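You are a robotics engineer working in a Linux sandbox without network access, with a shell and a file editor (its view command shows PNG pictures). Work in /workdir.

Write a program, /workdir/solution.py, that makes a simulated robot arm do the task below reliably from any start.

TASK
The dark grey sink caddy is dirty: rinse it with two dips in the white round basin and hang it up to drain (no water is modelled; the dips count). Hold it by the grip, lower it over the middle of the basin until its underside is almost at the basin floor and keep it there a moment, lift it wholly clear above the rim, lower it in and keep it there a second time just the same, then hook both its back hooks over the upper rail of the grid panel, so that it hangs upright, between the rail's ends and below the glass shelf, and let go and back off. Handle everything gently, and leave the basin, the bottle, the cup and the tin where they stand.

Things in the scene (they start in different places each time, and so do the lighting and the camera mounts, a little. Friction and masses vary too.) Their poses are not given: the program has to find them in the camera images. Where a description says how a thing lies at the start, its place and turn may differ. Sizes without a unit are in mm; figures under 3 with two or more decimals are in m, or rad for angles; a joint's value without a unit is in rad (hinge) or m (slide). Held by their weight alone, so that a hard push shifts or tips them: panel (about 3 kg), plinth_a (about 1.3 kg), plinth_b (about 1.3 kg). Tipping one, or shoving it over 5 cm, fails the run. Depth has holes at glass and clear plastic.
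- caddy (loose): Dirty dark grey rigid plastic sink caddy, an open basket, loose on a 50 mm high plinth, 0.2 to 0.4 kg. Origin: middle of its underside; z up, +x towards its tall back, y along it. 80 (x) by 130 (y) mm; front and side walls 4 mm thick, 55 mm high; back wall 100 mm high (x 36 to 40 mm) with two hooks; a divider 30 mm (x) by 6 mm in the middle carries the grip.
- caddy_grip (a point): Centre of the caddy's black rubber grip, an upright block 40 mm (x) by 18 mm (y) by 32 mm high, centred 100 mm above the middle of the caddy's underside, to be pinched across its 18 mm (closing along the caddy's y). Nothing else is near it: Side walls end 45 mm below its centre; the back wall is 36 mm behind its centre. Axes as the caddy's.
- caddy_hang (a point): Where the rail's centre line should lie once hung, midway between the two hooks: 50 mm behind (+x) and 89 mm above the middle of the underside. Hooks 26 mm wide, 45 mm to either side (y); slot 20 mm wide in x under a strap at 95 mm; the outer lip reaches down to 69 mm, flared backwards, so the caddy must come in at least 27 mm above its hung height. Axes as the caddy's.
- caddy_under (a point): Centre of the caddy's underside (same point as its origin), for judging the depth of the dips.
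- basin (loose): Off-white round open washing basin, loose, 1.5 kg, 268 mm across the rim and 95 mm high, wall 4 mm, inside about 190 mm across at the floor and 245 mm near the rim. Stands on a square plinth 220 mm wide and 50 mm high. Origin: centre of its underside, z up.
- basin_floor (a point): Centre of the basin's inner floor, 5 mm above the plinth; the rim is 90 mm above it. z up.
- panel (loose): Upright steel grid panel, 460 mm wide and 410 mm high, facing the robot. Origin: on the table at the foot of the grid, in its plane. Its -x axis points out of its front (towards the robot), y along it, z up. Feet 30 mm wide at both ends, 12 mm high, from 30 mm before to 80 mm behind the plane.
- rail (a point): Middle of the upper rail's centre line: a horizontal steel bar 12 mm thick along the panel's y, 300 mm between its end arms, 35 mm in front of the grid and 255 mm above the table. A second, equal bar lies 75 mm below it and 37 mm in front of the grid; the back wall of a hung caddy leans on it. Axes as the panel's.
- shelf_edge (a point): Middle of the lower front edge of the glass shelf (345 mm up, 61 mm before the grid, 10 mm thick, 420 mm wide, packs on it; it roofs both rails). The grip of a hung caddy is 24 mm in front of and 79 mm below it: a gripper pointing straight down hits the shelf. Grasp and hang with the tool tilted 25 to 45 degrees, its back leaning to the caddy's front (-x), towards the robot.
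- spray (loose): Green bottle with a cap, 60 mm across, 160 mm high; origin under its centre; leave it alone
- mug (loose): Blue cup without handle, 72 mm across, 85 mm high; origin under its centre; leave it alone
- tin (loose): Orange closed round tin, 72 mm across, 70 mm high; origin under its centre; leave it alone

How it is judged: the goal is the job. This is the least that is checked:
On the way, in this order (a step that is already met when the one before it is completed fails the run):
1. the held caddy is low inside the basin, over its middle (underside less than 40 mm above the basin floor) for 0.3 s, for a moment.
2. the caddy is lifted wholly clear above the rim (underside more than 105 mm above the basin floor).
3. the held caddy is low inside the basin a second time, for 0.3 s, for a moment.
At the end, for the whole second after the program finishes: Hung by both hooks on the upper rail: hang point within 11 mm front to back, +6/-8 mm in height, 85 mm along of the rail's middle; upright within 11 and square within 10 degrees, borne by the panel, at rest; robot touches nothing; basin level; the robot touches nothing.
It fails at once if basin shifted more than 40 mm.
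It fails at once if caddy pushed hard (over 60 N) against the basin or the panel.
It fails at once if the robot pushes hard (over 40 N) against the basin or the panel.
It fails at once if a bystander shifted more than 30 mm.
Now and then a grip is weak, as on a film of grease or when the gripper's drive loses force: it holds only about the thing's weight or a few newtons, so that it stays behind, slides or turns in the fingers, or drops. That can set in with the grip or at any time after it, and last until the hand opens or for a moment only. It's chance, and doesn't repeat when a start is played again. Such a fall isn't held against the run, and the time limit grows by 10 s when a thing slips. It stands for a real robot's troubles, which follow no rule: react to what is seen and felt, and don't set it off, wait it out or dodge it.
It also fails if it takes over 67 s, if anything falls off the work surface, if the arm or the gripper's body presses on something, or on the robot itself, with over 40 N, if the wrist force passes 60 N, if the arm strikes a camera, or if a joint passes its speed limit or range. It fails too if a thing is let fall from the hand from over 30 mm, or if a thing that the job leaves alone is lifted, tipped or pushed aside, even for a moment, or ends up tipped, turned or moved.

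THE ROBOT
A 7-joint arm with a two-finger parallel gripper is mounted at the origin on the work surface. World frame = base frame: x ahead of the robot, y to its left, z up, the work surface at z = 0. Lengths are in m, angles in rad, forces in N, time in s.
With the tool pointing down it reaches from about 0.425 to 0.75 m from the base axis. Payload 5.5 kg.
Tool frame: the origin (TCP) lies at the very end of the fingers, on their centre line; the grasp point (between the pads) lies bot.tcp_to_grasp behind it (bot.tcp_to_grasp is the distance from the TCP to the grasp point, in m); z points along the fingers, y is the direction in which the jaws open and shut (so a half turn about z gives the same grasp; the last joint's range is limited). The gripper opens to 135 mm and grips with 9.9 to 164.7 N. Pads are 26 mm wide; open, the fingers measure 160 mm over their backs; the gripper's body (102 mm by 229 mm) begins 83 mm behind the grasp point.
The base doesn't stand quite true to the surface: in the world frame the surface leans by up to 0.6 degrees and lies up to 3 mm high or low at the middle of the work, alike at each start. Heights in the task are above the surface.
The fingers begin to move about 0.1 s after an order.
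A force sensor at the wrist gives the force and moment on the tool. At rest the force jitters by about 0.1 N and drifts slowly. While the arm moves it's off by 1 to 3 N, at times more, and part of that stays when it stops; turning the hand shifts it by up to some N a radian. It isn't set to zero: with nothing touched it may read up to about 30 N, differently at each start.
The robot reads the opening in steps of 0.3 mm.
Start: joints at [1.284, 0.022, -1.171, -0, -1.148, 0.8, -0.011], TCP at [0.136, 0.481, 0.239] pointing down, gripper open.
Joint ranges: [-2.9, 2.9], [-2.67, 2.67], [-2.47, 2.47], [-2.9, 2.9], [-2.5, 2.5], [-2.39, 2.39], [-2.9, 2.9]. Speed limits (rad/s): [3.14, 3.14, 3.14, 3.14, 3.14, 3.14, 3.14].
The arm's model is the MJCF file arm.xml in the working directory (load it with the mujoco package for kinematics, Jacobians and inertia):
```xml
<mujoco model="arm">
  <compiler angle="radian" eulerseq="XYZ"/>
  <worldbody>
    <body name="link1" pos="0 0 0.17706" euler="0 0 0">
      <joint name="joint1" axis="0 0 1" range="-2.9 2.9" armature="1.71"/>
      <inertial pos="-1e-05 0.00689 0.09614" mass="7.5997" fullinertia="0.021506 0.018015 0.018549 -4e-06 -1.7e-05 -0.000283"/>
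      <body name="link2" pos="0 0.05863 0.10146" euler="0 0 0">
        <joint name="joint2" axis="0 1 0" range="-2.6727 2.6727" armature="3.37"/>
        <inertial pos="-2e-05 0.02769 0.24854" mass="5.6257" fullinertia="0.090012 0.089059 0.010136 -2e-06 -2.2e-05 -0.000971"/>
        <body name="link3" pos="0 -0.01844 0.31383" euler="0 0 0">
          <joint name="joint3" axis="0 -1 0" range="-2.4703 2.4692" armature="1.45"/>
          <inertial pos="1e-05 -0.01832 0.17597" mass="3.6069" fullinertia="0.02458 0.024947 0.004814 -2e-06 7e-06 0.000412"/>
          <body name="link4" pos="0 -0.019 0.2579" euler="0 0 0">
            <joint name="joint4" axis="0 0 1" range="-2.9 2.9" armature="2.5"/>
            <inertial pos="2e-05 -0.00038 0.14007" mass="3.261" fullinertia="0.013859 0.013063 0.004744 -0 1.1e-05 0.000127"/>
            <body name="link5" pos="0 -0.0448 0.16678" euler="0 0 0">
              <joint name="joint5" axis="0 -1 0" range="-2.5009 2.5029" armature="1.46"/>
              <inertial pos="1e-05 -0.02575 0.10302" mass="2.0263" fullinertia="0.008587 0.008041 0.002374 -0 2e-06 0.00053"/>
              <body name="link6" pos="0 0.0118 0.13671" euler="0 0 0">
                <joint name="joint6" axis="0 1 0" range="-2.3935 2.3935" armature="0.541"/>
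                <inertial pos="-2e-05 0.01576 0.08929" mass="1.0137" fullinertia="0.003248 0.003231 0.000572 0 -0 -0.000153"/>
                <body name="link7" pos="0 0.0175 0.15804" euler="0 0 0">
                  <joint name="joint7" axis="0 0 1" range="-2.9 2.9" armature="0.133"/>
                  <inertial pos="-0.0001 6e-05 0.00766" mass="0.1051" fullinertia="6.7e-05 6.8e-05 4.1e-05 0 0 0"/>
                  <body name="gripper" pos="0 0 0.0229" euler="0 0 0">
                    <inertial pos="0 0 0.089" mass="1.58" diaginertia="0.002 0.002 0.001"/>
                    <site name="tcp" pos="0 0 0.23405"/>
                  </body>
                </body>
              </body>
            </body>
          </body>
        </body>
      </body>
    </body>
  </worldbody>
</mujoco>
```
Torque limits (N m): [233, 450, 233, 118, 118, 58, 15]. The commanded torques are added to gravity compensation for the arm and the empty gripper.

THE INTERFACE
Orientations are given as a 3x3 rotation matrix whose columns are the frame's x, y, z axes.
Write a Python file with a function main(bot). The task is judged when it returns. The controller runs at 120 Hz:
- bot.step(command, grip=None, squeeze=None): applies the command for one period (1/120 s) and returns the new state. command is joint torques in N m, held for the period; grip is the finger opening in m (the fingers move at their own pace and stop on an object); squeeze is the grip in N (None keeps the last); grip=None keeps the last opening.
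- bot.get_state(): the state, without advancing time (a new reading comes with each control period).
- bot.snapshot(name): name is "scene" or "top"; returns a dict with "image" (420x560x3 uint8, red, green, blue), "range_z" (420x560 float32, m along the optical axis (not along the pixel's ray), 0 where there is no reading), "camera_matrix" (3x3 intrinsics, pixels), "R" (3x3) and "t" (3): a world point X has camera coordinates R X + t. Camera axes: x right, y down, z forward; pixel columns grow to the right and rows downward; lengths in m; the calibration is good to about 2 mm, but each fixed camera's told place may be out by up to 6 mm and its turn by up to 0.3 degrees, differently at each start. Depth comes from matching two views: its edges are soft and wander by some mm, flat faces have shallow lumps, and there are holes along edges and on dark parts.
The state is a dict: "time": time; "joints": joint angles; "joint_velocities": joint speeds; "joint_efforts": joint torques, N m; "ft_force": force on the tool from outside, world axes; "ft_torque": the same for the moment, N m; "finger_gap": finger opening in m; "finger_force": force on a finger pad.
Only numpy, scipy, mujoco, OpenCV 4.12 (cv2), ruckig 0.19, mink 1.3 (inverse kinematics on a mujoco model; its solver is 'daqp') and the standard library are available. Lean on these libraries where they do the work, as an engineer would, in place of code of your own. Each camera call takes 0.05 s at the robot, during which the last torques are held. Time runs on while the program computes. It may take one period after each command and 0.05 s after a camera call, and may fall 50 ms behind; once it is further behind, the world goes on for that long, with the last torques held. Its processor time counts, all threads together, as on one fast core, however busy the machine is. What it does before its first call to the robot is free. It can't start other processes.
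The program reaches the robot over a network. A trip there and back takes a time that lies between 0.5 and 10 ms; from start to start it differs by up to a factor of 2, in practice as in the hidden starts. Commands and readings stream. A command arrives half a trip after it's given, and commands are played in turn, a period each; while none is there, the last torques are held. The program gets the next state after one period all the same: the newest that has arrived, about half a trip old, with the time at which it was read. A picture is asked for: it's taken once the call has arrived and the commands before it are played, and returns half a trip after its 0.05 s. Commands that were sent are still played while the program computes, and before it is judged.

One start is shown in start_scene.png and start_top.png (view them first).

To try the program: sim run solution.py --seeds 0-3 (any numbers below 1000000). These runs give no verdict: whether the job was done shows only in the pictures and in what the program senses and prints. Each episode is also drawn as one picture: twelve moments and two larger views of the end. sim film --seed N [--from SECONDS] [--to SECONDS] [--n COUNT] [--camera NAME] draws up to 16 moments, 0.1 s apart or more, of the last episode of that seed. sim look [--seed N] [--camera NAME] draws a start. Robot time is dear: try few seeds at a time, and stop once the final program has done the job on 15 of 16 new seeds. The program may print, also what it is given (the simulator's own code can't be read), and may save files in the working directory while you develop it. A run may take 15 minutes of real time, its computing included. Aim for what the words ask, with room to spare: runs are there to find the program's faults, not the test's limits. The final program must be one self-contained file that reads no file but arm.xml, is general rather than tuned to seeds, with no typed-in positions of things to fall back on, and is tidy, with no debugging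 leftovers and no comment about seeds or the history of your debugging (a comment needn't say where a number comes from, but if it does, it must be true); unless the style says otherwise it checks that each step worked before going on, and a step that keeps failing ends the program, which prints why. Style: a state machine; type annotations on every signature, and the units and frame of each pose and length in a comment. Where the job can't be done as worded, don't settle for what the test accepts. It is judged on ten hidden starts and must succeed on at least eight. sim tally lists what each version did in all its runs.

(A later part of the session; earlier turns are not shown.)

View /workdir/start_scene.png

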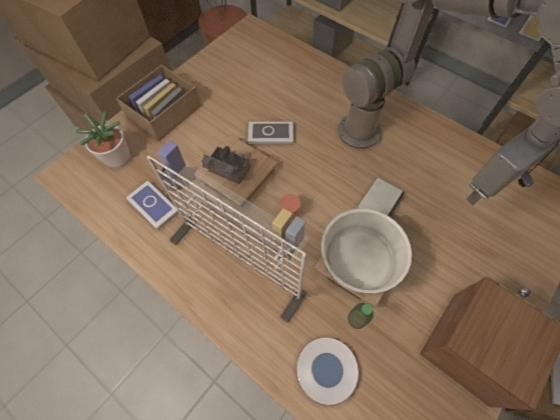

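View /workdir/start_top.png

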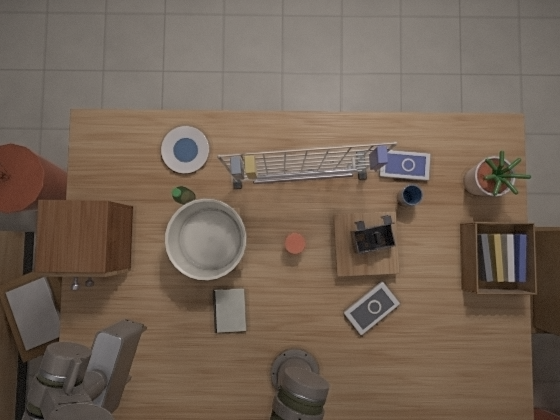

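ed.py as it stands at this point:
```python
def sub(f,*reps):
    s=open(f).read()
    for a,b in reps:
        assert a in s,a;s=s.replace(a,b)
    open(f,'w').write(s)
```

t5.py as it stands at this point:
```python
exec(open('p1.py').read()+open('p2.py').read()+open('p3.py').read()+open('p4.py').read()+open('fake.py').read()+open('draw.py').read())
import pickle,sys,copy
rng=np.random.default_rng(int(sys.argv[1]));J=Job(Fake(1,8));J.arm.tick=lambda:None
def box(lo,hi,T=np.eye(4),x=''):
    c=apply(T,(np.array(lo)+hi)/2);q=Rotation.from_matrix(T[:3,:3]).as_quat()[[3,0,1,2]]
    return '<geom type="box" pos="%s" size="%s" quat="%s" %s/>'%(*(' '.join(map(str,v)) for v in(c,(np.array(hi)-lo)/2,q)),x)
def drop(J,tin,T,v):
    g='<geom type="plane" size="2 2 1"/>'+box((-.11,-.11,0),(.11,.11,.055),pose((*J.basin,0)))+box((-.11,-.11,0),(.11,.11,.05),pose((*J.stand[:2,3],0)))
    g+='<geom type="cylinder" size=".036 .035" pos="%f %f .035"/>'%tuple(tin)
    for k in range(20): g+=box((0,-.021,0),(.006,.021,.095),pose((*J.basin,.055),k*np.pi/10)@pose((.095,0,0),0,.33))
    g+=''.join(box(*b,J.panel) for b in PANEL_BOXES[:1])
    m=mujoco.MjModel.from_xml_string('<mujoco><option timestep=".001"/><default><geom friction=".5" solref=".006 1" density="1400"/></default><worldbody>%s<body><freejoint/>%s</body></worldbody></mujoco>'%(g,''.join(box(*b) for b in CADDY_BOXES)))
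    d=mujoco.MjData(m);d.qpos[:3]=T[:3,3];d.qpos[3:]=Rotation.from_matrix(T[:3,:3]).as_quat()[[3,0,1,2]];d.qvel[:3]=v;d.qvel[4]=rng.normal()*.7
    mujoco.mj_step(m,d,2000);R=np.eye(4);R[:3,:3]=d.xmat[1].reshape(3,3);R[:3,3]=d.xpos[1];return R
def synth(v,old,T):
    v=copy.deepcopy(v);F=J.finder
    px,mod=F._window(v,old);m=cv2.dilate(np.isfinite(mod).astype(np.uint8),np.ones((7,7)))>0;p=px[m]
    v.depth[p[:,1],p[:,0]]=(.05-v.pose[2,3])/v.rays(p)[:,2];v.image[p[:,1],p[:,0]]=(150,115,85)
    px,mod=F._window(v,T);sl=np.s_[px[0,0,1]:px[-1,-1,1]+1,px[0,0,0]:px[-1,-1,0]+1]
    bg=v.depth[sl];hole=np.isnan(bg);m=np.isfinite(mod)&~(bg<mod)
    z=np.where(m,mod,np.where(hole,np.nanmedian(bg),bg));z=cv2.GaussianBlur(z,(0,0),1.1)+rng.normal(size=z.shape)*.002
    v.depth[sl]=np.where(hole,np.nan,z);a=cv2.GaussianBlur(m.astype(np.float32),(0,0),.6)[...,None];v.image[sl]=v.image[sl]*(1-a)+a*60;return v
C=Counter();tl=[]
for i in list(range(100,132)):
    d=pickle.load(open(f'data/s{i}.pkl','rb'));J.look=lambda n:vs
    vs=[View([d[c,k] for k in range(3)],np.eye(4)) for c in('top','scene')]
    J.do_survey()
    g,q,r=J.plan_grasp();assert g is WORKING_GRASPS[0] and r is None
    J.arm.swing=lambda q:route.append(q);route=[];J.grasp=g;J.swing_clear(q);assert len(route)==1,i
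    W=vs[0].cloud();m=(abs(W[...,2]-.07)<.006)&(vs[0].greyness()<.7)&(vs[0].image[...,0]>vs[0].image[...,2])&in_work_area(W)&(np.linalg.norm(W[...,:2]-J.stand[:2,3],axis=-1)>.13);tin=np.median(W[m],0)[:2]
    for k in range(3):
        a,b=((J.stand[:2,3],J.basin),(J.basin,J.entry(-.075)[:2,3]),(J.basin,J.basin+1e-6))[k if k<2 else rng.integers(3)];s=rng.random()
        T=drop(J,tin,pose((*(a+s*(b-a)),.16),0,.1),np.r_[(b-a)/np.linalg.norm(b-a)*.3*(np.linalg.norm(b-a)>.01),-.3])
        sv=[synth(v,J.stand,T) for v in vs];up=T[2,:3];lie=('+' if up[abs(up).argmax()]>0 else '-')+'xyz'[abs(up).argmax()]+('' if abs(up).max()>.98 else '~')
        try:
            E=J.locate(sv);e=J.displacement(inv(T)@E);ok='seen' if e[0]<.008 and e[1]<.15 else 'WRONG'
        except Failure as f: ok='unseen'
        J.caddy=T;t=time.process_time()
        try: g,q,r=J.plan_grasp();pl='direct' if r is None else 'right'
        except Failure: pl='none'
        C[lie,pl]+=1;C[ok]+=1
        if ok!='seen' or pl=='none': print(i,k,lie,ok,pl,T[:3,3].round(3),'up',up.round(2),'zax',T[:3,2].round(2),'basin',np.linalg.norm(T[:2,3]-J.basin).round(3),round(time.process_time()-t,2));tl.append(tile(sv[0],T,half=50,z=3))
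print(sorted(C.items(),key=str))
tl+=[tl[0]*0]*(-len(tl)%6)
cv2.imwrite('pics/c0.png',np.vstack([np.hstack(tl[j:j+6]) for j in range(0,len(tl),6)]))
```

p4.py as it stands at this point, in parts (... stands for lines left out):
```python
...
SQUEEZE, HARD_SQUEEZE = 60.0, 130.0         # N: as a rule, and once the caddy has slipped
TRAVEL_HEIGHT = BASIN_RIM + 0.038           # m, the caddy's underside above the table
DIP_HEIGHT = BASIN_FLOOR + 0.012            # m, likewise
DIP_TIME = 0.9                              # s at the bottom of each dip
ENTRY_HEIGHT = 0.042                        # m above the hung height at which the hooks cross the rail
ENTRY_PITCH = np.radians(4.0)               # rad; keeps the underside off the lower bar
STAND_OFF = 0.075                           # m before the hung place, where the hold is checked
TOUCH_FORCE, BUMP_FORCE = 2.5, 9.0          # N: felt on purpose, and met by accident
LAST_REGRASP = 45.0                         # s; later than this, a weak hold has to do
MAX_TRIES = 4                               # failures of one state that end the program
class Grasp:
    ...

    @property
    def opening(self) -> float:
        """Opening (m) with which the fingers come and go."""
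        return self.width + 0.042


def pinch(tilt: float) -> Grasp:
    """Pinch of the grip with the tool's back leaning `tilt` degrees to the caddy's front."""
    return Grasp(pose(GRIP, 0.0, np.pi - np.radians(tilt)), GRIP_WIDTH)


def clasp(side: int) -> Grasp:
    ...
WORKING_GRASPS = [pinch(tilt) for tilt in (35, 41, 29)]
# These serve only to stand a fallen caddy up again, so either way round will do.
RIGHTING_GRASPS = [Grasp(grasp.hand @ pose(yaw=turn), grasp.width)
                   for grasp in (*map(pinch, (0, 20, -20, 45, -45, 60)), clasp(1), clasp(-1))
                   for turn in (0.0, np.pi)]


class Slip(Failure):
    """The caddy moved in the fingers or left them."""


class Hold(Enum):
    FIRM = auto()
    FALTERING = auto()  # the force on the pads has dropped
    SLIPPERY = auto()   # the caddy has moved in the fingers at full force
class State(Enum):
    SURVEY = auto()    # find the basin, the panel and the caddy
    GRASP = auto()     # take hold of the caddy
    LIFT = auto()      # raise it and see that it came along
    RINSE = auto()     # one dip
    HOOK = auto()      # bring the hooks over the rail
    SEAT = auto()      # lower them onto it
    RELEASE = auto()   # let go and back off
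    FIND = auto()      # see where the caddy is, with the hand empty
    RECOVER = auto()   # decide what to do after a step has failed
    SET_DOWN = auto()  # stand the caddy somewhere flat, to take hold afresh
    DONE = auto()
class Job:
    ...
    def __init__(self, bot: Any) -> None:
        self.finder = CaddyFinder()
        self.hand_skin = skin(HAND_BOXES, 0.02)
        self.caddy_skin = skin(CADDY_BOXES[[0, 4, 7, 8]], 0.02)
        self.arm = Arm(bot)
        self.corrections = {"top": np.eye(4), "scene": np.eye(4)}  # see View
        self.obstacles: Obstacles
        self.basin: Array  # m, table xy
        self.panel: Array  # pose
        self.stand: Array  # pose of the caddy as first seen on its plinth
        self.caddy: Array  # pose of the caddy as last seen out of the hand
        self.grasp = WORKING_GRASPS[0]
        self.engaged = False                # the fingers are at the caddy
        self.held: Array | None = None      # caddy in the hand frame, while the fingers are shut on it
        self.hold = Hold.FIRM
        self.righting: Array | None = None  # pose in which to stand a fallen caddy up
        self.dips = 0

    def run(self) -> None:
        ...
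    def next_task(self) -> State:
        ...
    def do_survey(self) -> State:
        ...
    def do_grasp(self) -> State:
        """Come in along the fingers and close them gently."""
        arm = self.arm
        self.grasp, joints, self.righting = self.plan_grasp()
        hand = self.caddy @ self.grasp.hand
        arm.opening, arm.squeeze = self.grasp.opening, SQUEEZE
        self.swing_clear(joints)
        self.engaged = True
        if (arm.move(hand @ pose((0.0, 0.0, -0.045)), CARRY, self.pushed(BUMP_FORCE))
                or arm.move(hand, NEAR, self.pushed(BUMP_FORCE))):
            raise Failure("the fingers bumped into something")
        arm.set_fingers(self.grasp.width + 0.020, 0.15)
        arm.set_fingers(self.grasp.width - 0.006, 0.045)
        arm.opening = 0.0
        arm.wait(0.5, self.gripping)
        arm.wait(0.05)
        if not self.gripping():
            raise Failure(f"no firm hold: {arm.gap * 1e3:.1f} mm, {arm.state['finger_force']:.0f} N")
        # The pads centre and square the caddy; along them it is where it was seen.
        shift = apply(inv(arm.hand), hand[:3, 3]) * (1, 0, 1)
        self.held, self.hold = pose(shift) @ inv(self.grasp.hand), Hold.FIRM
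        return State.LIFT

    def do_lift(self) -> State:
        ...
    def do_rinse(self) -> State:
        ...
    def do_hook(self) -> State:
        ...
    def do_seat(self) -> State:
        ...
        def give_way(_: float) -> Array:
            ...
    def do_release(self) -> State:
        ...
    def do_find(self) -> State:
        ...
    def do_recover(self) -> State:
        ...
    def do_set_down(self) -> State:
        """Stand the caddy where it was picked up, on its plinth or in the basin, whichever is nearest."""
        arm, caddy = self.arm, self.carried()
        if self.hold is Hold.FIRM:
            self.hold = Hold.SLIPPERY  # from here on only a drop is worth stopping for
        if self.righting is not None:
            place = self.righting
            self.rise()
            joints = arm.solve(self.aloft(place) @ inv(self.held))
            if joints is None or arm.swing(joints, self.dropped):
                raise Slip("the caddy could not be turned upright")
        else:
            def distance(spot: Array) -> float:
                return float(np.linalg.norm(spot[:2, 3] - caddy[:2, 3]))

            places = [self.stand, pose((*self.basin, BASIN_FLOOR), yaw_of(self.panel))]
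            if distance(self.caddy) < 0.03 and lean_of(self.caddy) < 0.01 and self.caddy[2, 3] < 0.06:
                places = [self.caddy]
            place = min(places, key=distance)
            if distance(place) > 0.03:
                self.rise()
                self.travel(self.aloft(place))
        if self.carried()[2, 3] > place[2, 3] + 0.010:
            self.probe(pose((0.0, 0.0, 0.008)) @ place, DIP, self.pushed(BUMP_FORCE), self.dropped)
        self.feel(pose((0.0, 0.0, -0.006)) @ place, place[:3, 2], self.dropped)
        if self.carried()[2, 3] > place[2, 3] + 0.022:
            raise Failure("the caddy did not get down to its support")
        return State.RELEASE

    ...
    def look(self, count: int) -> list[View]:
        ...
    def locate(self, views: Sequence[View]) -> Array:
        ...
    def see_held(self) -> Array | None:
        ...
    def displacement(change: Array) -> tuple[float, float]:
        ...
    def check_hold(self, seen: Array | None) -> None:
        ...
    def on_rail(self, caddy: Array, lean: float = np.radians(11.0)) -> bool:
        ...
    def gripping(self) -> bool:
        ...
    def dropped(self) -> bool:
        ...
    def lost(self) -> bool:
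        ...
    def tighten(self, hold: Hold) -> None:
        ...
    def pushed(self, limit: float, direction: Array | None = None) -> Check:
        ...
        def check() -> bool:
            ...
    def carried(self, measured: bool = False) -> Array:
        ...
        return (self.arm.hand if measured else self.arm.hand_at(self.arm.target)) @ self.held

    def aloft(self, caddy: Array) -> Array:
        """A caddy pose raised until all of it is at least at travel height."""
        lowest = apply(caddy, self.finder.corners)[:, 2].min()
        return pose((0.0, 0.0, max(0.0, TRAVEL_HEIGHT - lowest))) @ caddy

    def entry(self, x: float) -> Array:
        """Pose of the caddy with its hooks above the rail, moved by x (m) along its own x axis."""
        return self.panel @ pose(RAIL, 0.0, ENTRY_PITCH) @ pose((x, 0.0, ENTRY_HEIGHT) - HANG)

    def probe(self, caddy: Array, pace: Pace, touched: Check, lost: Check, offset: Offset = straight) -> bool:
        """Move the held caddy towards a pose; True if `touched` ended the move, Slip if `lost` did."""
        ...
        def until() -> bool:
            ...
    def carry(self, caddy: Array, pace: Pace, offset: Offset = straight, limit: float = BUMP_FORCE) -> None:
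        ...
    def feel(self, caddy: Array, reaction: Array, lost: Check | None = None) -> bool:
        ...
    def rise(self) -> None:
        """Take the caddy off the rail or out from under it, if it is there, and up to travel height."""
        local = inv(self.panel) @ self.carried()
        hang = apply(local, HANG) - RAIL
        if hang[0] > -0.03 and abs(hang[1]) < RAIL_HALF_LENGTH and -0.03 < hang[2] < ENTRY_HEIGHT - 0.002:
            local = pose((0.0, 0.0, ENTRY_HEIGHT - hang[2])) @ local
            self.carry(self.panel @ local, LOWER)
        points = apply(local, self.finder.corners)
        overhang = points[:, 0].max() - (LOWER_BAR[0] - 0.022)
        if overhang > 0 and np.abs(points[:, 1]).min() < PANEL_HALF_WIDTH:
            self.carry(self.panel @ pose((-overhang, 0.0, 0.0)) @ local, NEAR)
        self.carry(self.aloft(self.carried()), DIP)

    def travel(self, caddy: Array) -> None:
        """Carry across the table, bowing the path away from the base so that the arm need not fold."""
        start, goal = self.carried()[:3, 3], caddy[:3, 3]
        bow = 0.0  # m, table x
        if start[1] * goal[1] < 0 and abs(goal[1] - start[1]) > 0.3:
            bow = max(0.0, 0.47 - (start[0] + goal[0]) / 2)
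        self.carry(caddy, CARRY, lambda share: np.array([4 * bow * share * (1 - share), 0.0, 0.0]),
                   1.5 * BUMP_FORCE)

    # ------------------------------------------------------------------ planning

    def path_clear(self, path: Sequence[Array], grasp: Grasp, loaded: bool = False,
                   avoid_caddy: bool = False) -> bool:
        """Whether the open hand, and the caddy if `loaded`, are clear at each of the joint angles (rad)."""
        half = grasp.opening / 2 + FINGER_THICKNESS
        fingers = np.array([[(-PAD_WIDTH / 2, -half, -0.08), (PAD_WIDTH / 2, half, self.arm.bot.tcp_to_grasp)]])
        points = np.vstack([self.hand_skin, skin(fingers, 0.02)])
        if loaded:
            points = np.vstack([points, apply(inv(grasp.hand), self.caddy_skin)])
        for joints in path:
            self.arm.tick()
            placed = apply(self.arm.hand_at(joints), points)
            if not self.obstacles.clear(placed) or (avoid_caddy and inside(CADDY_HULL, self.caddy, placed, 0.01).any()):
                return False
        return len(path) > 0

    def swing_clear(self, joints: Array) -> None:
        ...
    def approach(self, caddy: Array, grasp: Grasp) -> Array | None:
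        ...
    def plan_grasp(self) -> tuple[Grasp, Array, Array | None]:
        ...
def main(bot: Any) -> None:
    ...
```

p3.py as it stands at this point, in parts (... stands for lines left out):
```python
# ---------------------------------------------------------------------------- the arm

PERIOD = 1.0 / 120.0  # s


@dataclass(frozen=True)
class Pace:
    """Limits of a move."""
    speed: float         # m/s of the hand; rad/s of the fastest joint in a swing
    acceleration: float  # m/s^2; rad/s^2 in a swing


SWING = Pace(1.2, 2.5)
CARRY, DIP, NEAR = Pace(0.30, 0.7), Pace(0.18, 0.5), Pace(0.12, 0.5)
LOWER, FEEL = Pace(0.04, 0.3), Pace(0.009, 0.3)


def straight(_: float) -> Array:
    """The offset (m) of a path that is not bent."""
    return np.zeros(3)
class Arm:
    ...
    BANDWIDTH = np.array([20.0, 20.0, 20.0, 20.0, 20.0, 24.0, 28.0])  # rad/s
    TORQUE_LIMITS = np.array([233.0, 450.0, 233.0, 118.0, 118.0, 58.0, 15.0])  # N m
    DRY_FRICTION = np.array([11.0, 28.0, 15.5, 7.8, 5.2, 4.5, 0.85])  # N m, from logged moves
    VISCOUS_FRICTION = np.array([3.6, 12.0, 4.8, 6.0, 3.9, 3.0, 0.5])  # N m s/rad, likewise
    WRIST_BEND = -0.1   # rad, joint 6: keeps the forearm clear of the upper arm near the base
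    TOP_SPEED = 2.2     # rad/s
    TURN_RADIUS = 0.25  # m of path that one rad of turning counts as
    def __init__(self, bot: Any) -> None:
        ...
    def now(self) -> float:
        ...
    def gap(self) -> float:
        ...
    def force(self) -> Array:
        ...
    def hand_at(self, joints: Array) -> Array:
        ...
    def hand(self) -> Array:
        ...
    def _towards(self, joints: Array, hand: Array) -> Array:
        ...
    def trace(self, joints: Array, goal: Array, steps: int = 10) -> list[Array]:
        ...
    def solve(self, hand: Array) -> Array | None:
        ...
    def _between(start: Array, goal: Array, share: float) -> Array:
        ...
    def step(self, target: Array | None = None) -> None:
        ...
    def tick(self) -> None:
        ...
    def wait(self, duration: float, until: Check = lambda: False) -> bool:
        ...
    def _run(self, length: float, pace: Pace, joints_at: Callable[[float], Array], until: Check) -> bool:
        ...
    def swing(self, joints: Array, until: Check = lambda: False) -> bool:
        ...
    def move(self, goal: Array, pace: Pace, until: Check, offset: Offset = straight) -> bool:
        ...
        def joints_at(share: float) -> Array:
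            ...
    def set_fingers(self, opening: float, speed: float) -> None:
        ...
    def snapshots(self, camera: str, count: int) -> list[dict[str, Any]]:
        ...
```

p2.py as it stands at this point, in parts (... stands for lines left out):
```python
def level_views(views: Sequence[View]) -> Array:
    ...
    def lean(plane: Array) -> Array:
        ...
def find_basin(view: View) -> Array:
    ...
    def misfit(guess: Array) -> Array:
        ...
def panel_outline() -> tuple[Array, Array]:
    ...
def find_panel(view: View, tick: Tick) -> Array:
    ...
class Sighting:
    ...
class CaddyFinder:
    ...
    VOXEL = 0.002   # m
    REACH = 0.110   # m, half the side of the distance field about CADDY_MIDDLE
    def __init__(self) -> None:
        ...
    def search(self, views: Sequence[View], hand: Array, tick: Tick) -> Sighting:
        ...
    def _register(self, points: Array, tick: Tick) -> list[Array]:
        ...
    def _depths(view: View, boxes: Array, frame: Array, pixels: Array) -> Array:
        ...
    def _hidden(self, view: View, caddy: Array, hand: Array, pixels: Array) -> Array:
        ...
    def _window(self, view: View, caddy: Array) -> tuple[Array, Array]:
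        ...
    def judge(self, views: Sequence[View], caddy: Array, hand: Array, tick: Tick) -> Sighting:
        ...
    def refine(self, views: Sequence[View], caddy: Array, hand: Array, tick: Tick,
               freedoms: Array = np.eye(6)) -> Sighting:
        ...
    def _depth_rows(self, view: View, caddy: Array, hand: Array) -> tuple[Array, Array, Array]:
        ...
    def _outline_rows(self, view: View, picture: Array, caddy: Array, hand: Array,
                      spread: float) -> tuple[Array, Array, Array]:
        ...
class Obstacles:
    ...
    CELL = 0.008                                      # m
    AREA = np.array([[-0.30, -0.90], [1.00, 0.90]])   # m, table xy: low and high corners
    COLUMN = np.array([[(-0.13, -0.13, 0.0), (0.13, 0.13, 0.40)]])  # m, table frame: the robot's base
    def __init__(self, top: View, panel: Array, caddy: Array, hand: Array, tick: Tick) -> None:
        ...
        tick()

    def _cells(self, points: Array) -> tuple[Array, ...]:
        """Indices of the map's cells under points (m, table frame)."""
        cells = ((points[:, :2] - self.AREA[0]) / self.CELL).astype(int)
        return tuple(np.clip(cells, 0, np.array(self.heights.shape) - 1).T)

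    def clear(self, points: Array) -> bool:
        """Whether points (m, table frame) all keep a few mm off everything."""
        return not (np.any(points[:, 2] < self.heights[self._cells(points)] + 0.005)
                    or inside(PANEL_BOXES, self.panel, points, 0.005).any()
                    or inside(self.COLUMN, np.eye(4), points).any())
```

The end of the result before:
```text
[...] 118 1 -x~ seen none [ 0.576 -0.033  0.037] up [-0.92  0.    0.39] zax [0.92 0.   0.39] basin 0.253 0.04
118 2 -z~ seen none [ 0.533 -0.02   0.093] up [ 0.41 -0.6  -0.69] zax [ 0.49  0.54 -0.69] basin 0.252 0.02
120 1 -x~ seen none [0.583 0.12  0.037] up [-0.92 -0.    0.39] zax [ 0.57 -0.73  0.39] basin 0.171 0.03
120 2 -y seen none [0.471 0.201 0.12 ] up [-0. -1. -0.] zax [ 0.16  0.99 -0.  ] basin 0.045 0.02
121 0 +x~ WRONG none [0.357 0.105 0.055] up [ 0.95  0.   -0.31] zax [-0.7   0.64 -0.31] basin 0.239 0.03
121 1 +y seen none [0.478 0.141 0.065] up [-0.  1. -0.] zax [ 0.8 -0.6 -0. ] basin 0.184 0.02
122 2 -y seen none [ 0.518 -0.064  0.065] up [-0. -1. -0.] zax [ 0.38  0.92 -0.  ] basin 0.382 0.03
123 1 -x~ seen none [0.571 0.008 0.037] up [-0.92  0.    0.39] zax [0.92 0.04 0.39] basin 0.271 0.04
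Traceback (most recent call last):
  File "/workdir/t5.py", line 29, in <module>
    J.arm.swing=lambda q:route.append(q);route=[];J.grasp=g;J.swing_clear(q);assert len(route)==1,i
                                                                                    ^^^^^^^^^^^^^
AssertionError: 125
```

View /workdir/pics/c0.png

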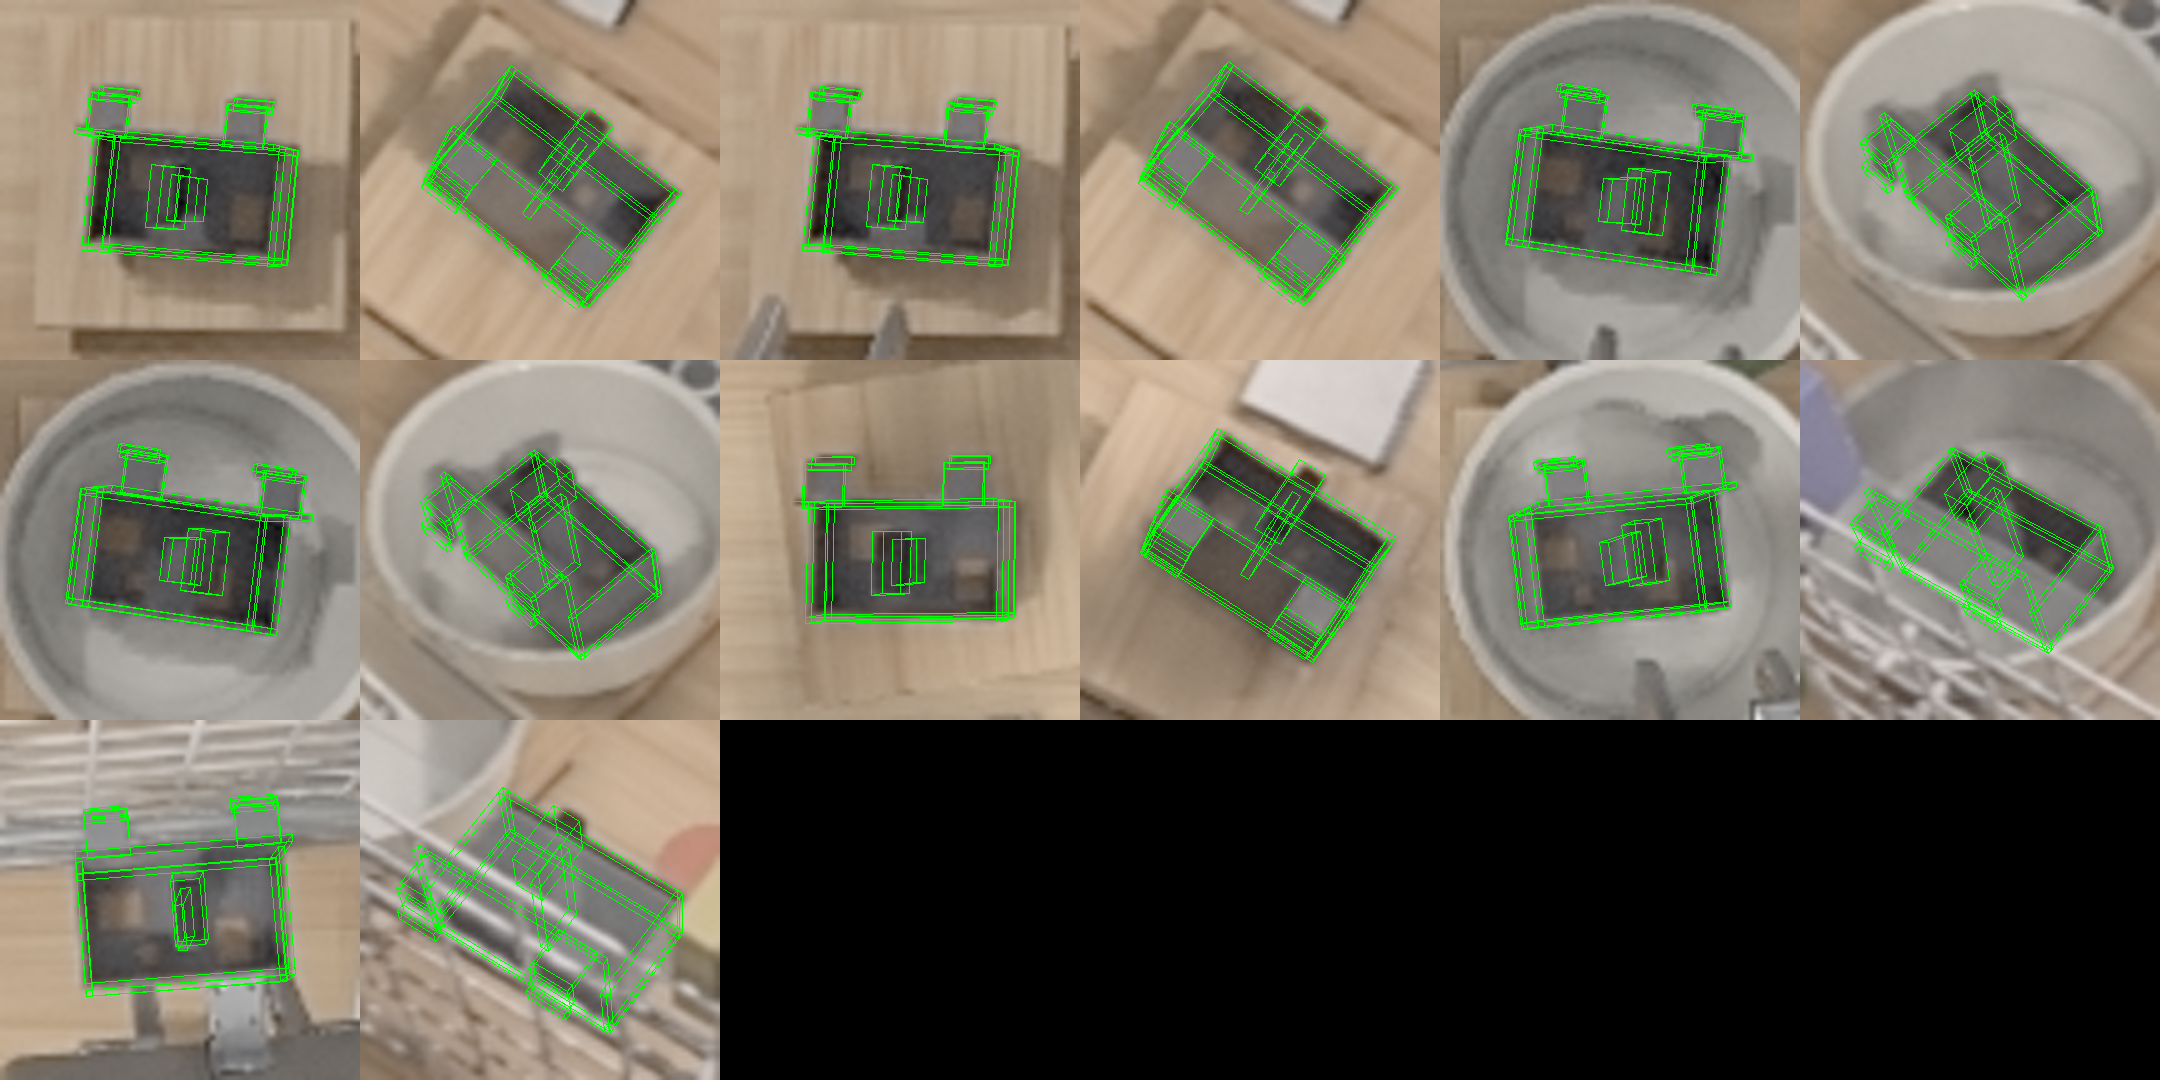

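```bash
cd /workdir; python - <<'E'
s=open('t5.py').read()
s=s[:s.index('C=Counter()')]+'''
OUT=[]
for i in list(range(100,132)):
    d=pickle.load(open(f'data/s{i}.pkl','rb'));J.look=lambda n:vs
    vs=[View([d[c,k] for k in range(3)],np.eye(4)) for c in('top','scene')]
    J.do_survey()
    W=vs[0].cloud();m=(abs(W[...,2]-.07)<.006)&(vs[0].greyness()<.7)&(vs[0].image[...,0]>vs[0].image[...,2])&in_work_area(W)&(np.linalg.norm(W[...,:2]-J.stand[:2,3],axis=-1)>.13);tin=np.median(W[m],0)[:2]
    Ts=[]
    for k in range(3):
        a,b=((J.stand[:2,3],J.basin),(J.basin,J.entry(-.075)[:2,3]),(J.basin,J.basin+1e-6))[k if k<2 else rng.integers(3)];s=rng.random()
        Ts.append(drop(J,tin,pose((*(a+s*(b-a)),.16),0,.1),np.r_[(b-a)/np.linalg.norm(b-a)*.3*(np.linalg.norm(b-a)>.01),-.3]))
    OUT.append((i,Ts))
pickle.dump(OUT,open('data/drops.pkl','wb'))
'''
open('t6.py','w').write(s)
E
export OMP_NUM_THREADS=1 OPENBLAS_NUM_THREADS=1; python t6.py 0
cat > t7.py <<'E'
exec(open('p1.py').read()+open('p2.py').read()+open('p3.py').read()+open('p4.py').read()+open('fake.py').read())
import pickle
J=Job(Fake(1,8));J.arm.tick=lambda:None;C=Counter()
def clasp2(side,t): return Grasp(pose((0.0, side * 0.048, 0.036), -side * np.pi / 2, np.pi - np.radians(t)), 0.080)
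GS={('p',t):pinch(t) for t in(-60,-45,-20,0,20,45,60,75,90,110)};GS.update({('c',s,t):clasp2(s,t) for s in(1,-1) for t in(45,60,75,90,110)})
for i,Ts in pickle.load(open('data/drops.pkl','rb'))[:14]:
    d=pickle.load(open(f'data/s{i}.pkl','rb'));J.look=lambda n:vs
    vs=[View([d[c,k] for k in range(3)],np.eye(4)) for c in('top','scene')];J.do_survey()
    if i<103:
        for n,g in GS.items():
            print('  place',n,[[int(J.approach(pose(J.stand[:3,3],y),Grasp(g.hand@pose(yaw=f),g.width)) is not None) for y in(-1,-.5,0,.5,1)] for f in (0,np.pi)]) if n[-1] in(-45,-20,45,60) else 0
    for T in Ts:
        J.caddy=T;up=T[2,:3];lie=('+' if up[abs(up).argmax()]>0 else '-')+'xyz'[abs(up).argmax()]
        if lie=='+z':continue
        print(i,lie,T[:3,3].round(2),T[:3,2].round(1),[(n,k) for n,g in GS.items() for k in(0,1) if J.approach(T,Grasp(g.hand@pose(yaw=k*np.pi),g.width)) is not None])
E
python t7.py
```

```text
  place ('p', -45) [[0, 0, 0, 0, 0], [0, 0, 0, 0, 0]]
  place ('p', -20) [[0, 0, 0, 0, 0], [0, 0, 0, 0, 0]]
  place ('p', 45) [[1, 1, 1, 1, 0], [1, 0, 1, 1, 0]]
  place ('p', 60) [[1, 0, 1, 1, 0], [1, 0, 1, 1, 0]]
  place ('c', 1, 45) [[0, 0, 1, 1, 0], [0, 0, 1, 1, 0]]
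  place ('c', 1, 60) [[0, 0, 1, 1, 0], [0, 0, 1, 1, 0]]
  place ('c', -1, 45) [[1, 0, 0, 0, 0], [1, 0, 0, 0, 0]]
  place ('c', -1, 60) [[1, 0, 0, 0, 0], [1, 0, 0, 0, 0]]
  place ('p', -45) [[0, 0, 0, 0, 0], [0, 0, 0, 0, 0]]
  place ('p', -20) [[1, 0, 0, 0, 0], [1, 0, 0, 0, 0]]
  place ('p', 45) [[0, 1, 1, 1, 1], [0, 1, 1, 1, 1]]
  place ('p', 60) [[0, 1, 1, 0, 0], [0, 1, 1, 0, 0]]
  place ('c', 1, 45) [[0, 0, 0, 0, 1], [0, 0, 0, 0, 1]]
  place ('c', 1, 60) [[0, 0, 0, 0, 0], [0, 0, 0, 0, 0]]
  place ('c', -1, 45) [[0, 1, 1, 0, 0], [0, 1, 1, 0, 0]]
  place ('c', -1, 60) [[0, 0, 1, 0, 0], [0, 0, 1, 0, 0]]
101 -y [ 0.54 -0.09  0.06] [-0.7  0.7 -0. ] []
101 -x [0.57 0.1  0.04] [0.9 0.  0.4] [(('p', 110), 0), (('p', 110), 1)]
  place ('p', -45) [[0, 0, 0, 0, 0], [0, 0, 0, 0, 0]]
  place ('p', -20) [[0, 0, 0, 0, 0], [0, 0, 0, 0, 0]]
  place ('p', 45) [[1, 1, 1, 1, 0], [1, 1, 1, 1, 0]]
  place ('p', 60) [[0, 0, 1, 1, 0], [0, 0, 1, 1, 0]]
  place ('c', 1, 45) [[0, 0, 1, 1, 0], [0, 0, 1, 1, 0]]
  place ('c', 1, 60) [[0, 0, 1, 0, 0], [0, 0, 1, 0, 0]]
  place ('c', -1, 45) [[1, 0, 0, 0, 0], [1, 0, 0, 0, 0]]
  place ('c', -1, 60) [[1, 0, 0, 0, 0], [1, 0, 0, 0, 0]]
102 -y [0.49 0.22 0.12] [-0.2  1.  -0. ] []
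103 +y [ 0.48 -0.09  0.06] [-0. -1. -0.] []
104 +y [0.6  0.01 0.06] [ 0.2 -1.  -0. ] []
105 -y [0.44 0.15 0.12] [ 0.3  0.9 -0. ] [(('c', -1, 90), 0), (('c', -1, 90), 1), (('c', -1, 110), 0), (('c', -1, 110), 1)]
105 -y [0.49 0.21 0.12] [-1.   0.1 -0. ] [(('c', -1, 45), 0), (('c', -1, 45), 1), (('c', -1, 60), 0), (('c', -1, 60), 1), (('c', -1, 75), 0), (('c', -1, 75), 1), (('c', -1, 90), 0), (('c', -1, 90), 1)]
106 -z [ 0.57 -0.01  0.11] [-0.2 -0.2 -1. ] []
106 -y [ 0.51 -0.12  0.06] [ 0.5  0.8 -0. ] [(('c', -1, 110), 0), (('c', -1, 110), 1)]
108 -y [0.46 0.25 0.12] [0.2 0.9 0.4] [(('c', -1, 90), 0), (('c', -1, 90), 1), (('c', -1, 110), 0), (('c', -1, 110), 1)]
108 +y [0.51 0.14 0.06] [ 0.5 -0.8 -0. ] [(('c', 1, 110), 0), (('c', 1, 110), 1)]
109 +y [ 0.46 -0.27  0.12] [-1.   0.1 -0. ] [(('c', 1, 45), 0), (('c', 1, 45), 1), (('c', 1, 60), 0), (('c', 1, 60), 1), (('c', 1, 75), 0), (('c', 1, 75), 1)]
109 -y [ 0.56 -0.1   0.06] [-0.2  1.  -0. ] []
110 -x [ 0.53 -0.04  0.04] [ 0.9 -0.   0.4] [(('p', 110), 0)]
111 +x [ 0.64 -0.18  0.04] [-0.4  0.9 -0. ] []
113 -x [0.53 0.15 0.04] [ 0.4 -0.8  0.4] []
```

```bash
cd /workdir; python - <<'E'
from ed import sub
s=open('p4.py').read()
def rep(a,b,new):
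    global s
    i=s.index(a);j=s.index(b,i);s=s[:i]+new+s[j:]
rep('def pinch(','class Slip(','''def grasps(point: Sequence[float], jaws: Sequence[float], width: float, towards: Sequence[float],
           tilts: Sequence[float], both_ways: bool = True) -> list[Grasp]:
    """Grasps of `width` (m) at a point (m), the fingers pointing `towards` it (all in the caddy frame).

    Each is tilted about the axis of the jaws by one of `tilts` (degrees).
    """
    hand = pose(point)
    hand[:3, :3] = np.column_stack([np.cross(jaws, towards), jaws, towards])
    return [Grasp(hand @ pose(pitch=-np.radians(tilt)) @ pose(yaw=turn), width)
            for tilt in tilts for turn in ((0.0, np.pi) if both_ways else (0.0,))]


# The job is done with a pinch of the grip, the tool's back leaning to the caddy's front.
WORKING_GRASPS = grasps(GRIP, (0, 1, 0), GRIP_WIDTH, (0, 0, -1), (35, 41, 29), both_ways=False)
# With these a fallen caddy can be stood up again: by the grip, or across either end of the basket.
RIGHTING_GRASPS = (grasps(GRIP, (0, 1, 0), GRIP_WIDTH, (0, 0, -1), (0, 20, -20, 45, -45, 60))
                   + grasps((0, 0.048, 0.036), (1, 0, 0), 0.080, (0, 0, -1), (45, 60))
                   + grasps((0, -0.048, 0.036), (-1, 0, 0), 0.080, (0, 0, -1), (45, 60)))
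# With these it can only be lifted out of a tight spot as it lies: on an end, its back or its front.
SHIFTING_GRASPS = (grasps((0, 0.048, 0.030), (1, 0, 0), 0.080, (0, -1, 0), (0, 20))
                   + grasps((0, -0.048, 0.030), (-1, 0, 0), 0.080, (0, 1, 0), (0, 20))
                   + grasps((-0.008, 0.054, 0.0275), (0, 0, 1), 0.055, (0, -1, 0), (0, 25, -25))
                   + grasps((-0.008, -0.054, 0.0275), (0, 0, 1), 0.055, (0, 1, 0), (0, 25, -25))
                   + grasps((-0.030, 0.032, 0.0275), (0, 0, 1), 0.055, (1, 0, 0), (0, -25))
                   + grasps((-0.030, -0.032, 0.0275), (0, 0, 1), 0.055, (1, 0, 0), (0, 25))
                   + grasps(GRIP, (0, 1, 0), GRIP_WIDTH, (0, 0, -1), (90, 110, -60)))


''')
rep('    def path_clear(','def main(','''    def path_clear(self, path: Sequence[Array], grasp: Grasp, loaded: bool = False, swing: bool = False) -> bool:
        """Whether the open hand, and the caddy if `loaded`, are clear at each of the joint angles (rad).

        A `swing` is fast, so it needs more room, and an empty hand must also miss the caddy.
        """
        half = grasp.opening / 2 + FINGER_THICKNESS
        fingers = np.array([[(-PAD_WIDTH / 2, -half, -0.08), (PAD_WIDTH / 2, half, self.arm.bot.tcp_to_grasp)]])
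        points = np.vstack([self.hand_skin, skin(fingers, 0.02)])
        if loaded:
            points = np.vstack([points, apply(inv(grasp.hand), self.caddy_skin)])
        for joints, share in zip(path, np.linspace(0.0, 1.0, len(path))):
            self.arm.tick()
            placed = apply(self.arm.hand_at(joints), points)
            if not self.obstacles.clear(placed, 0.005 + swing * 0.020 * np.sin(np.pi * share)):
                return False
            if swing and not loaded and inside(CADDY_HULL, self.caddy, placed, 0.01).any():
                return False
        return len(path) > 0

    def swing_clear(self, joints: Array) -> None:
        """Swing the empty hand to joint angles (rad), by way of a high pose if things are in the way."""
        arm = self.arm
        high = [np.r_[end[0], arm.TUCKED, end[6]] for end in (arm.target, joints)]
        for route in ([joints], [high[0], joints], [high[1], joints], [*high, joints]):
            legs = zip([arm.target, *route], route)
            if all(self.path_clear(np.linspace(a, b, 20)[1:], self.grasp, swing=True) for a, b in legs):
                for waypoint in route:
                    arm.swing(waypoint)
                return
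        raise Failure("there is no clear way for the hand")

    def approach(self, caddy: Array, grasp: Grasp) -> tuple[Array, Array] | None:
        """Joint angles (rad) drawn back from a grasp, and with the caddy aloft; None if it cannot be done."""
        arm, hand = self.arm, caddy @ grasp.hand
        if hand[2, 2] > -0.45 or not self.obstacles.clear(apply(hand, self.hand_skin), 0.005):
            return None
        joints = arm.solve(hand)
        if joints is None:
            return None
        back = arm.trace(joints, hand @ pose((0.0, 0.0, -0.12)), 4)
        up = arm.trace(joints, self.clear_of_rail(self.aloft(caddy)) @ grasp.hand, 4)
        return (back[-1], up[-1]) if up and self.path_clear(back, grasp) else None

    def transfer(self, caddy: Array, options: list[Grasp], places: Sequence[Array]) -> Plan | None:
        """A grasp among `options` with which the caddy can be moved from its pose to one of `places`."""
        for grasp in sorted(options, key=lambda option: (caddy @ option.hand)[2, 2]):  # steepest first
            pick = self.approach(caddy, grasp)
            for place in places if pick else ():
                put = self.approach(place, grasp)
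                if put and self.path_clear(np.linspace(pick[1], put[1], 20), grasp, loaded=True, swing=True):
                    return Plan(grasp, pick[0], place)
        return None

    def plan_grasp(self) -> Plan:
        """Take the caddy for the job if it allows; or else to stand it up, or to bring it where that can be done."""
        if lean_of(self.caddy) < 0.7 and abs(yaw_of(self.caddy)) < 1.2:
            for grasp in WORKING_GRASPS:
                if pick := self.approach(self.caddy, grasp):
                    return Plan(grasp, pick[0], None)
        upright = [pose(self.stand[:3, 3], yaw) for yaw in (0.0, 0.5, -0.5, 1.0, -1.0)]
        upright = [place for place in upright if self.approach(place, WORKING_GRASPS[0])]
        if plan := self.transfer(self.caddy, RIGHTING_GRASPS, upright):
            return plan
        for yaw in np.arange(8) * np.pi / 4:
            lying = pose(yaw=yaw) @ self.caddy
            lying[:2, 3] += self.stand[:2, 3] - apply(lying, CADDY_MIDDLE)[:2]
            lying[2, 3] += PLINTH_HEIGHT - apply(lying, self.finder.corners)[:, 2].min()
            if self.transfer(lying, RIGHTING_GRASPS, upright):
                if plan := self.transfer(self.caddy, RIGHTING_GRASPS + SHIFTING_GRASPS, [lying]):
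                    return plan
        raise Failure("the caddy lies where the hand cannot take it")


''')
s=s.replace('''class Slip(''','''@dataclass(frozen=True)
class Plan:
    """How to pick the caddy up."""
    grasp: Grasp
    start: Array         # rad, the joint angles from which the hand comes in
    place: Array | None  # pose in which to put a fallen caddy down again; None to go on with the job


class Slip(''')
rep('''        points = apply(local, self.finder.corners)
        overhang''','    def travel','''        self.carry(self.clear_of_rail(self.carried()), NEAR)
        self.carry(self.aloft(self.carried()), DIP)

''')
s=s.replace('''    def entry(''','''    def clear_of_rail(self, caddy: Array) -> Array:
        """A caddy pose drawn away from the panel until none of it is over or under the rails."""
        points = apply(inv(self.panel) @ caddy, self.finder.corners)
        if np.abs(points[:, 1]).min() > PANEL_HALF_WIDTH:
            return caddy
        return pose(self.panel[:3, 0] * min(0.0, LOWER_BAR[0] - 0.022 - points[:, 0].max())) @ caddy

    def entry(''')
open('p4.py','w').write(s)
sub('p4.py',('''        self.grasp, joints, self.righting = self.plan_grasp()
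''','''        plan = self.plan_grasp()
        self.grasp, self.righting = plan.grasp, plan.place
'''),("self.swing_clear(joints)\n        self.engaged","self.swing_clear(plan.start)\n        self.engaged"),
("# pose in which to stand a fallen caddy up","# pose in which to put a fallen caddy down"),
("the caddy could not be turned upright","the fallen caddy could not be brought to its plinth"),
("@ place, place[:3, 2], self.dropped)","@ place, np.array([0.0, 0.0, 1.0]), self.dropped)"),
('''        local = inv(self.panel) @ self.carried()
        hang = apply(local, HANG) - RAIL
''','''        hang = apply(inv(self.panel) @ self.carried(), HANG) - RAIL
'''),('''            local = pose((0.0, 0.0, ENTRY_HEIGHT - hang[2])) @ local
            self.carry(self.panel @ local, LOWER)
''','''            self.carry(pose((0.0, 0.0, ENTRY_HEIGHT - hang[2])) @ self.carried(), LOWER)
'''))
sub('p2.py',('''points: Array) -> bool:
        """Whether points (m, table frame) all keep a few mm off everything."""''','''points: Array, margin: float) -> bool:
        """Whether points (m, table frame) all keep `margin` (m) off everything."""'''),("(points)] + 0.005)","(points)] + margin)"),("self.panel, points, 0.005)","self.panel, points, margin)"))
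sub('p3.py',("    TOP_SPEED","    TUCKED = np.array([-0.5, -1.4, 0.0, -1.9, 0.2])  # rad, joints 2 to 6: hand high and near the base\n    TOP_SPEED"))
E
cat > t7.py <<'E'
exec(open('p1.py').read()+open('p2.py').read()+open('p3.py').read()+open('p4.py').read()+open('fake.py').read())
import pickle
J=Job(Fake(1,8));J.arm.tick=lambda:None;C=Counter();print(WORKING_GRASPS[0].hand.round(2),J.arm.hand_at(np.r_[0,Arm.TUCKED,0]).round(2))
for i,Ts in pickle.load(open('data/drops.pkl','rb')):
    d=pickle.load(open(f'data/s{i}.pkl','rb'));J.look=lambda n:vs
    vs=[View([d[c,k] for k in range(3)],np.eye(4)) for c in('top','scene')];J.do_survey()
    p=J.plan_grasp();assert p.grasp is WORKING_GRASPS[0] and p.place is None
    J.arm.swing=lambda q:route.append(q);route=[];J.grasp=p.grasp;J.swing_clear(p.start);C['legs',len(route)]+=1
    for T in Ts:
        J.caddy=T;up=T[2,:3];lie=('+' if up[abs(up).argmax()]>0 else '-')+'xyz'[abs(up).argmax()];t=time.process_time()
        try: p=J.plan_grasp();r='direct' if p.place is None else 'right' if lean_of(p.place)<.01 else 'shift';J.grasp=p.grasp;J.swing_clear(p.start)
        except Failure as f: r='none';print(i,lie,T[:3,3].round(2),T[:3,2].round(1),f)
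        C[lie,r]+=1;C['tmax',r]=max(C['tmax',r],round(time.process_time()-t,1))
print(sorted(C.items(),key=str))
E
export OMP_NUM_THREADS=1 OPENBLAS_NUM_THREADS=1; python t7.py
```

```text
[[-0.82  0.    0.57  0.  ]
 [ 0.    1.    0.    0.  ]
 [-0.57  0.   -0.82  0.1 ]
 [ 0.    0.    0.    1.  ]] [[-0.99  0.    0.14  0.28]
 [ 0.    1.    0.    0.01]
 [-0.14  0.   -0.99  0.29]
 [ 0.    0.    0.    1.  ]]
101 -y [ 0.54 -0.09  0.06] [-0.7  0.7 -0. ] the caddy lies where the hand cannot take it
101 -x [0.57 0.1  0.04] [0.9 0.  0.4] the caddy lies where the hand cannot take it
102 -y [0.49 0.22 0.12] [-0.2  1.  -0. ] the caddy lies where the hand cannot take it
103 +y [ 0.48 -0.09  0.06] [-0. -1. -0.] the caddy lies where the hand cannot take it
104 +y [0.6  0.01 0.06] [ 0.2 -1.  -0. ] the caddy lies where the hand cannot take it
105 -y [0.44 0.15 0.12] [ 0.3  0.9 -0. ] the caddy lies where the hand cannot take it
105 -y [0.49 0.21 0.12] [-1.   0.1 -0. ] the caddy lies where the hand cannot take it
106 -z [ 0.57 -0.01  0.11] [-0.2 -0.2 -1. ] the caddy lies where the hand cannot take it
106 -y [ 0.51 -0.12  0.06] [ 0.5  0.8 -0. ] the caddy lies where the hand cannot take it
108 -y [0.46 0.25 0.12] [0.2 0.9 0.4] the caddy lies where the hand cannot take it
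108 +y [0.51 0.14 0.06] [ 0.5 -0.8 -0. ] the caddy lies where the hand cannot take it
109 -y [ 0.56 -0.1   0.06] [-0.2  1.  -0. ] the caddy lies where the hand cannot take it
110 -x [ 0.53 -0.04  0.04] [ 0.9 -0.   0.4] the caddy lies where the hand cannot take it
111 +x [ 0.64 -0.18  0.04] [-0.4  0.9 -0. ] the caddy lies where the hand cannot take it
113 -x [0.53 0.15 0.04] [ 0.4 -0.8  0.4] the caddy lies where the hand cannot take it
114 -x [0.53 0.08 0.04] [0.9 0.1 0.4] the caddy lies where the hand cannot take it
115 -z [0.54 0.   0.09] [ 0.4  0.6 -0.7] the caddy lies where the hand cannot take it
116 +y [0.55 0.05 0.06] [ 0.6 -0.8 -0. ] the caddy lies where the hand cannot take it
117 -x [0.54 0.01 0.04] [0.9 0.3 0.4] the caddy lies where the hand cannot take it
119 -y [0.51 0.26 0.12] [ 0.  1. -0.] the caddy lies where the hand cannot take it
120 -x [0.52 0.02 0.04] [0.9 0.3 0.4] the caddy lies where the hand cannot take it
120 +y [0.55 0.08 0.06] [ 0.5 -0.9 -0. ] the caddy lies where the hand cannot take it
121 -y [0.5  0.25 0.12] [-0.5  0.9 -0. ] the caddy lies where the hand cannot take it
122 -y [ 0.53 -0.11  0.06] [ 0.3  1.  -0. ] the caddy lies where the hand cannot take it
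122 +y [0.53 0.09 0.06] [ 0.3 -0.9 -0. ] the caddy lies where the hand cannot take it
124 -z [ 0.53 -0.08  0.09] [ 0.6  0.4 -0.7] the caddy lies where the hand cannot take it
125 -y [0.46 0.2  0.12] [-0.4  0.9 -0. ] the caddy lies where the hand cannot take it
125 -x [0.52 0.05 0.04] [0.9 0.  0.4] the caddy lies where the hand cannot take it
127 +x [0.34 0.13 0.06] [-0.7 -0.7 -0.3] the caddy lies where the hand cannot take it
127 -x [ 0.55 -0.03  0.04] [ 0.9 -0.2  0.4] the caddy lies where the hand cannot take it
127 -y [0.42 0.26 0.12] [ 0.2  1.  -0. ] the caddy lies where the hand cannot take it
128 +y [0.5  0.14 0.06] [ 0.2 -1.  -0. ] the caddy lies where the hand cannot take it
129 +x [ 0.42 -0.05  0.05] [-0.6 -0.6  0.5] the caddy lies where the hand cannot take it
129 -z [0.56 0.09 0.11] [ 0.3 -0.5 -0.8] the caddy lies where the hand cannot take it
130 -z [ 0.47 -0.09  0.09] [ 0.5  0.5 -0.7] the caddy lies where the hand cannot take it
131 +y [0.53 0.13 0.06] [ 0.3 -1.  -0. ] the caddy lies where the hand cannot take it
[(('+x', 'none'), 3), (('+y', 'none'), 8), (('+y', 'shift'), 1), (('+z', 'direct'), 58), (('+z', 'right'), 1), (('-x', 'none'), 8), (('-y', 'none'), 12), (('-z', 'none'), 5), (('legs', 1), 29), (('legs', 2), 3), (('tmax', 'direct'), 0), (('tmax', 'none'), 0.6), (('tmax', 'right'), 0), (('tmax', 'shift'), 0.2)]
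```

```bash
cd /workdir; cat > t8.py <<'E'
exec(open('p1.py').read()+open('p2.py').read()+open('p3.py').read()+open('p4.py').read()+open('fake.py').read())
import pickle
J=Job(Fake(1,8));J.arm.tick=lambda:None;C=Counter()
for i,Ts in pickle.load(open('data/drops.pkl','rb'))[:24]:
    d=pickle.load(open(f'data/s{i}.pkl','rb'));J.look=lambda n:vs
    vs=[View([d[c,k] for k in range(3)],np.eye(4)) for c in('top','scene')];J.do_survey()
    for T in Ts:
        J.caddy=T;up=T[2,:3];lie=('+' if up[abs(up).argmax()]>0 else '-')+'xyz'[abs(up).argmax()]
        if lie in('+z','-z'): continue
        upright = [pose(J.stand[:3, 3], yaw) for yaw in (0.0, 0.5, -0.5, 1.0, -1.0)]
        upright = [place for place in upright if J.approach(place, WORKING_GRASPS[0])]
        A=RIGHTING_GRASPS+SHIFTING_GRASPS;picks=[k for k,g in enumerate(A) if J.approach(T,g)];r=[]
        for yaw in np.arange(8) * np.pi / 4:
            lying = pose(yaw=yaw) @ T
            lying[:2, 3] += J.stand[:2, 3] - apply(lying, CADDY_MIDDLE)[:2]
            lying[2, 3] += PLINTH_HEIGHT - apply(lying, J.finder.corners)[:, 2].min()
            r.append('%d%d%d%d'%(any(J.approach(lying,g) and any(J.approach(u,g) for u in upright) for g in RIGHTING_GRASPS),bool(J.transfer(lying,RIGHTING_GRASPS,upright)),any(J.approach(lying,A[k]) for k in picks),bool(J.transfer(T,A,[lying]))))
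        print(i,lie,len(upright),picks,*r)
E
export OMP_NUM_THREADS=1 OPENBLAS_NUM_THREADS=1; python t8.py
```

```text
101 -y 4 [] 1000 1000 1100 1100 0000 0000 0000 0000
101 -x 4 [40, 41, 50] 0011 0011 0011 1100 1100 1100 1100 0011
102 -y 4 [36, 37] 1010 1100 1100 0000 0000 0000 0010 0010
103 +y 4 [29, 32, 33] 1011 0010 0010 0000 0000 0000 1100 1000
104 +y 4 [32, 33] 0011 0000 0000 0000 1100 1100 1010 0011
105 -y 5 [24, 25, 26, 27, 34, 35, 36, 37] 1011 1011 1100 1100 0011 0011 0011 0011
105 -y 5 [16, 17, 18, 19, 36, 37] 1110 1110 0000 0000 0010 0010 1011 1011
106 -y 4 [26, 27, 36, 37] 0011 0011 1011 1000 1100 1100 0010 0010
108 -y 4 [24, 25, 26, 27, 34, 35, 36, 37] 0010 0000 0000 0000 0000 0010 0010 0010
108 +y 4 [32, 33] 0010 0000 0000 0000 1100 1000 1010 0010
109 +y 4 [12, 13, 14, 15, 32, 33] 1111 1111 1010 0010 0010 0000 0000 0000
109 -y 4 [36, 37] 0011 1010 1000 1100 0000 0000 0000 0000
110 -x 4 [44, 45, 46, 47, 50] 0011 0010 0010 0010 1100 1100 1100 0000
111 +x 4 [] 0000 0000 0000 0000 0000 0000 0000 0000
113 -x 4 [] 0000 0000 0000 0000 1100 1100 1100 0000
114 -x 4 [] 0000 0000 0000 1100 1100 1100 1100 1100
116 +y 4 [32, 33] 0011 0000 0000 1100 1100 1000 1011 0011
117 -x 4 [40, 41, 46, 47] 0011 0011 1100 1100 1100 0000 0010 0011
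119 -y 4 [36, 37] 1010 1000 1100 1100 0000 0000 0010 0010
120 -x 4 [44, 45] 0010 0000 1100 1100 1100 0010 0011 0010
120 +y 4 [32, 33] 0010 0000 0000 0000 1100 1000 1011 0010
121 -y 4 [36] 0010 0000 0000 0000 0000 0010 0011 0011
122 -y 4 [36] 0011 1000 1100 1100 0000 0000 0000 0011
122 +y 4 [32, 33] 0011 0000 0000 0000 1100 1000 1010 0011
```

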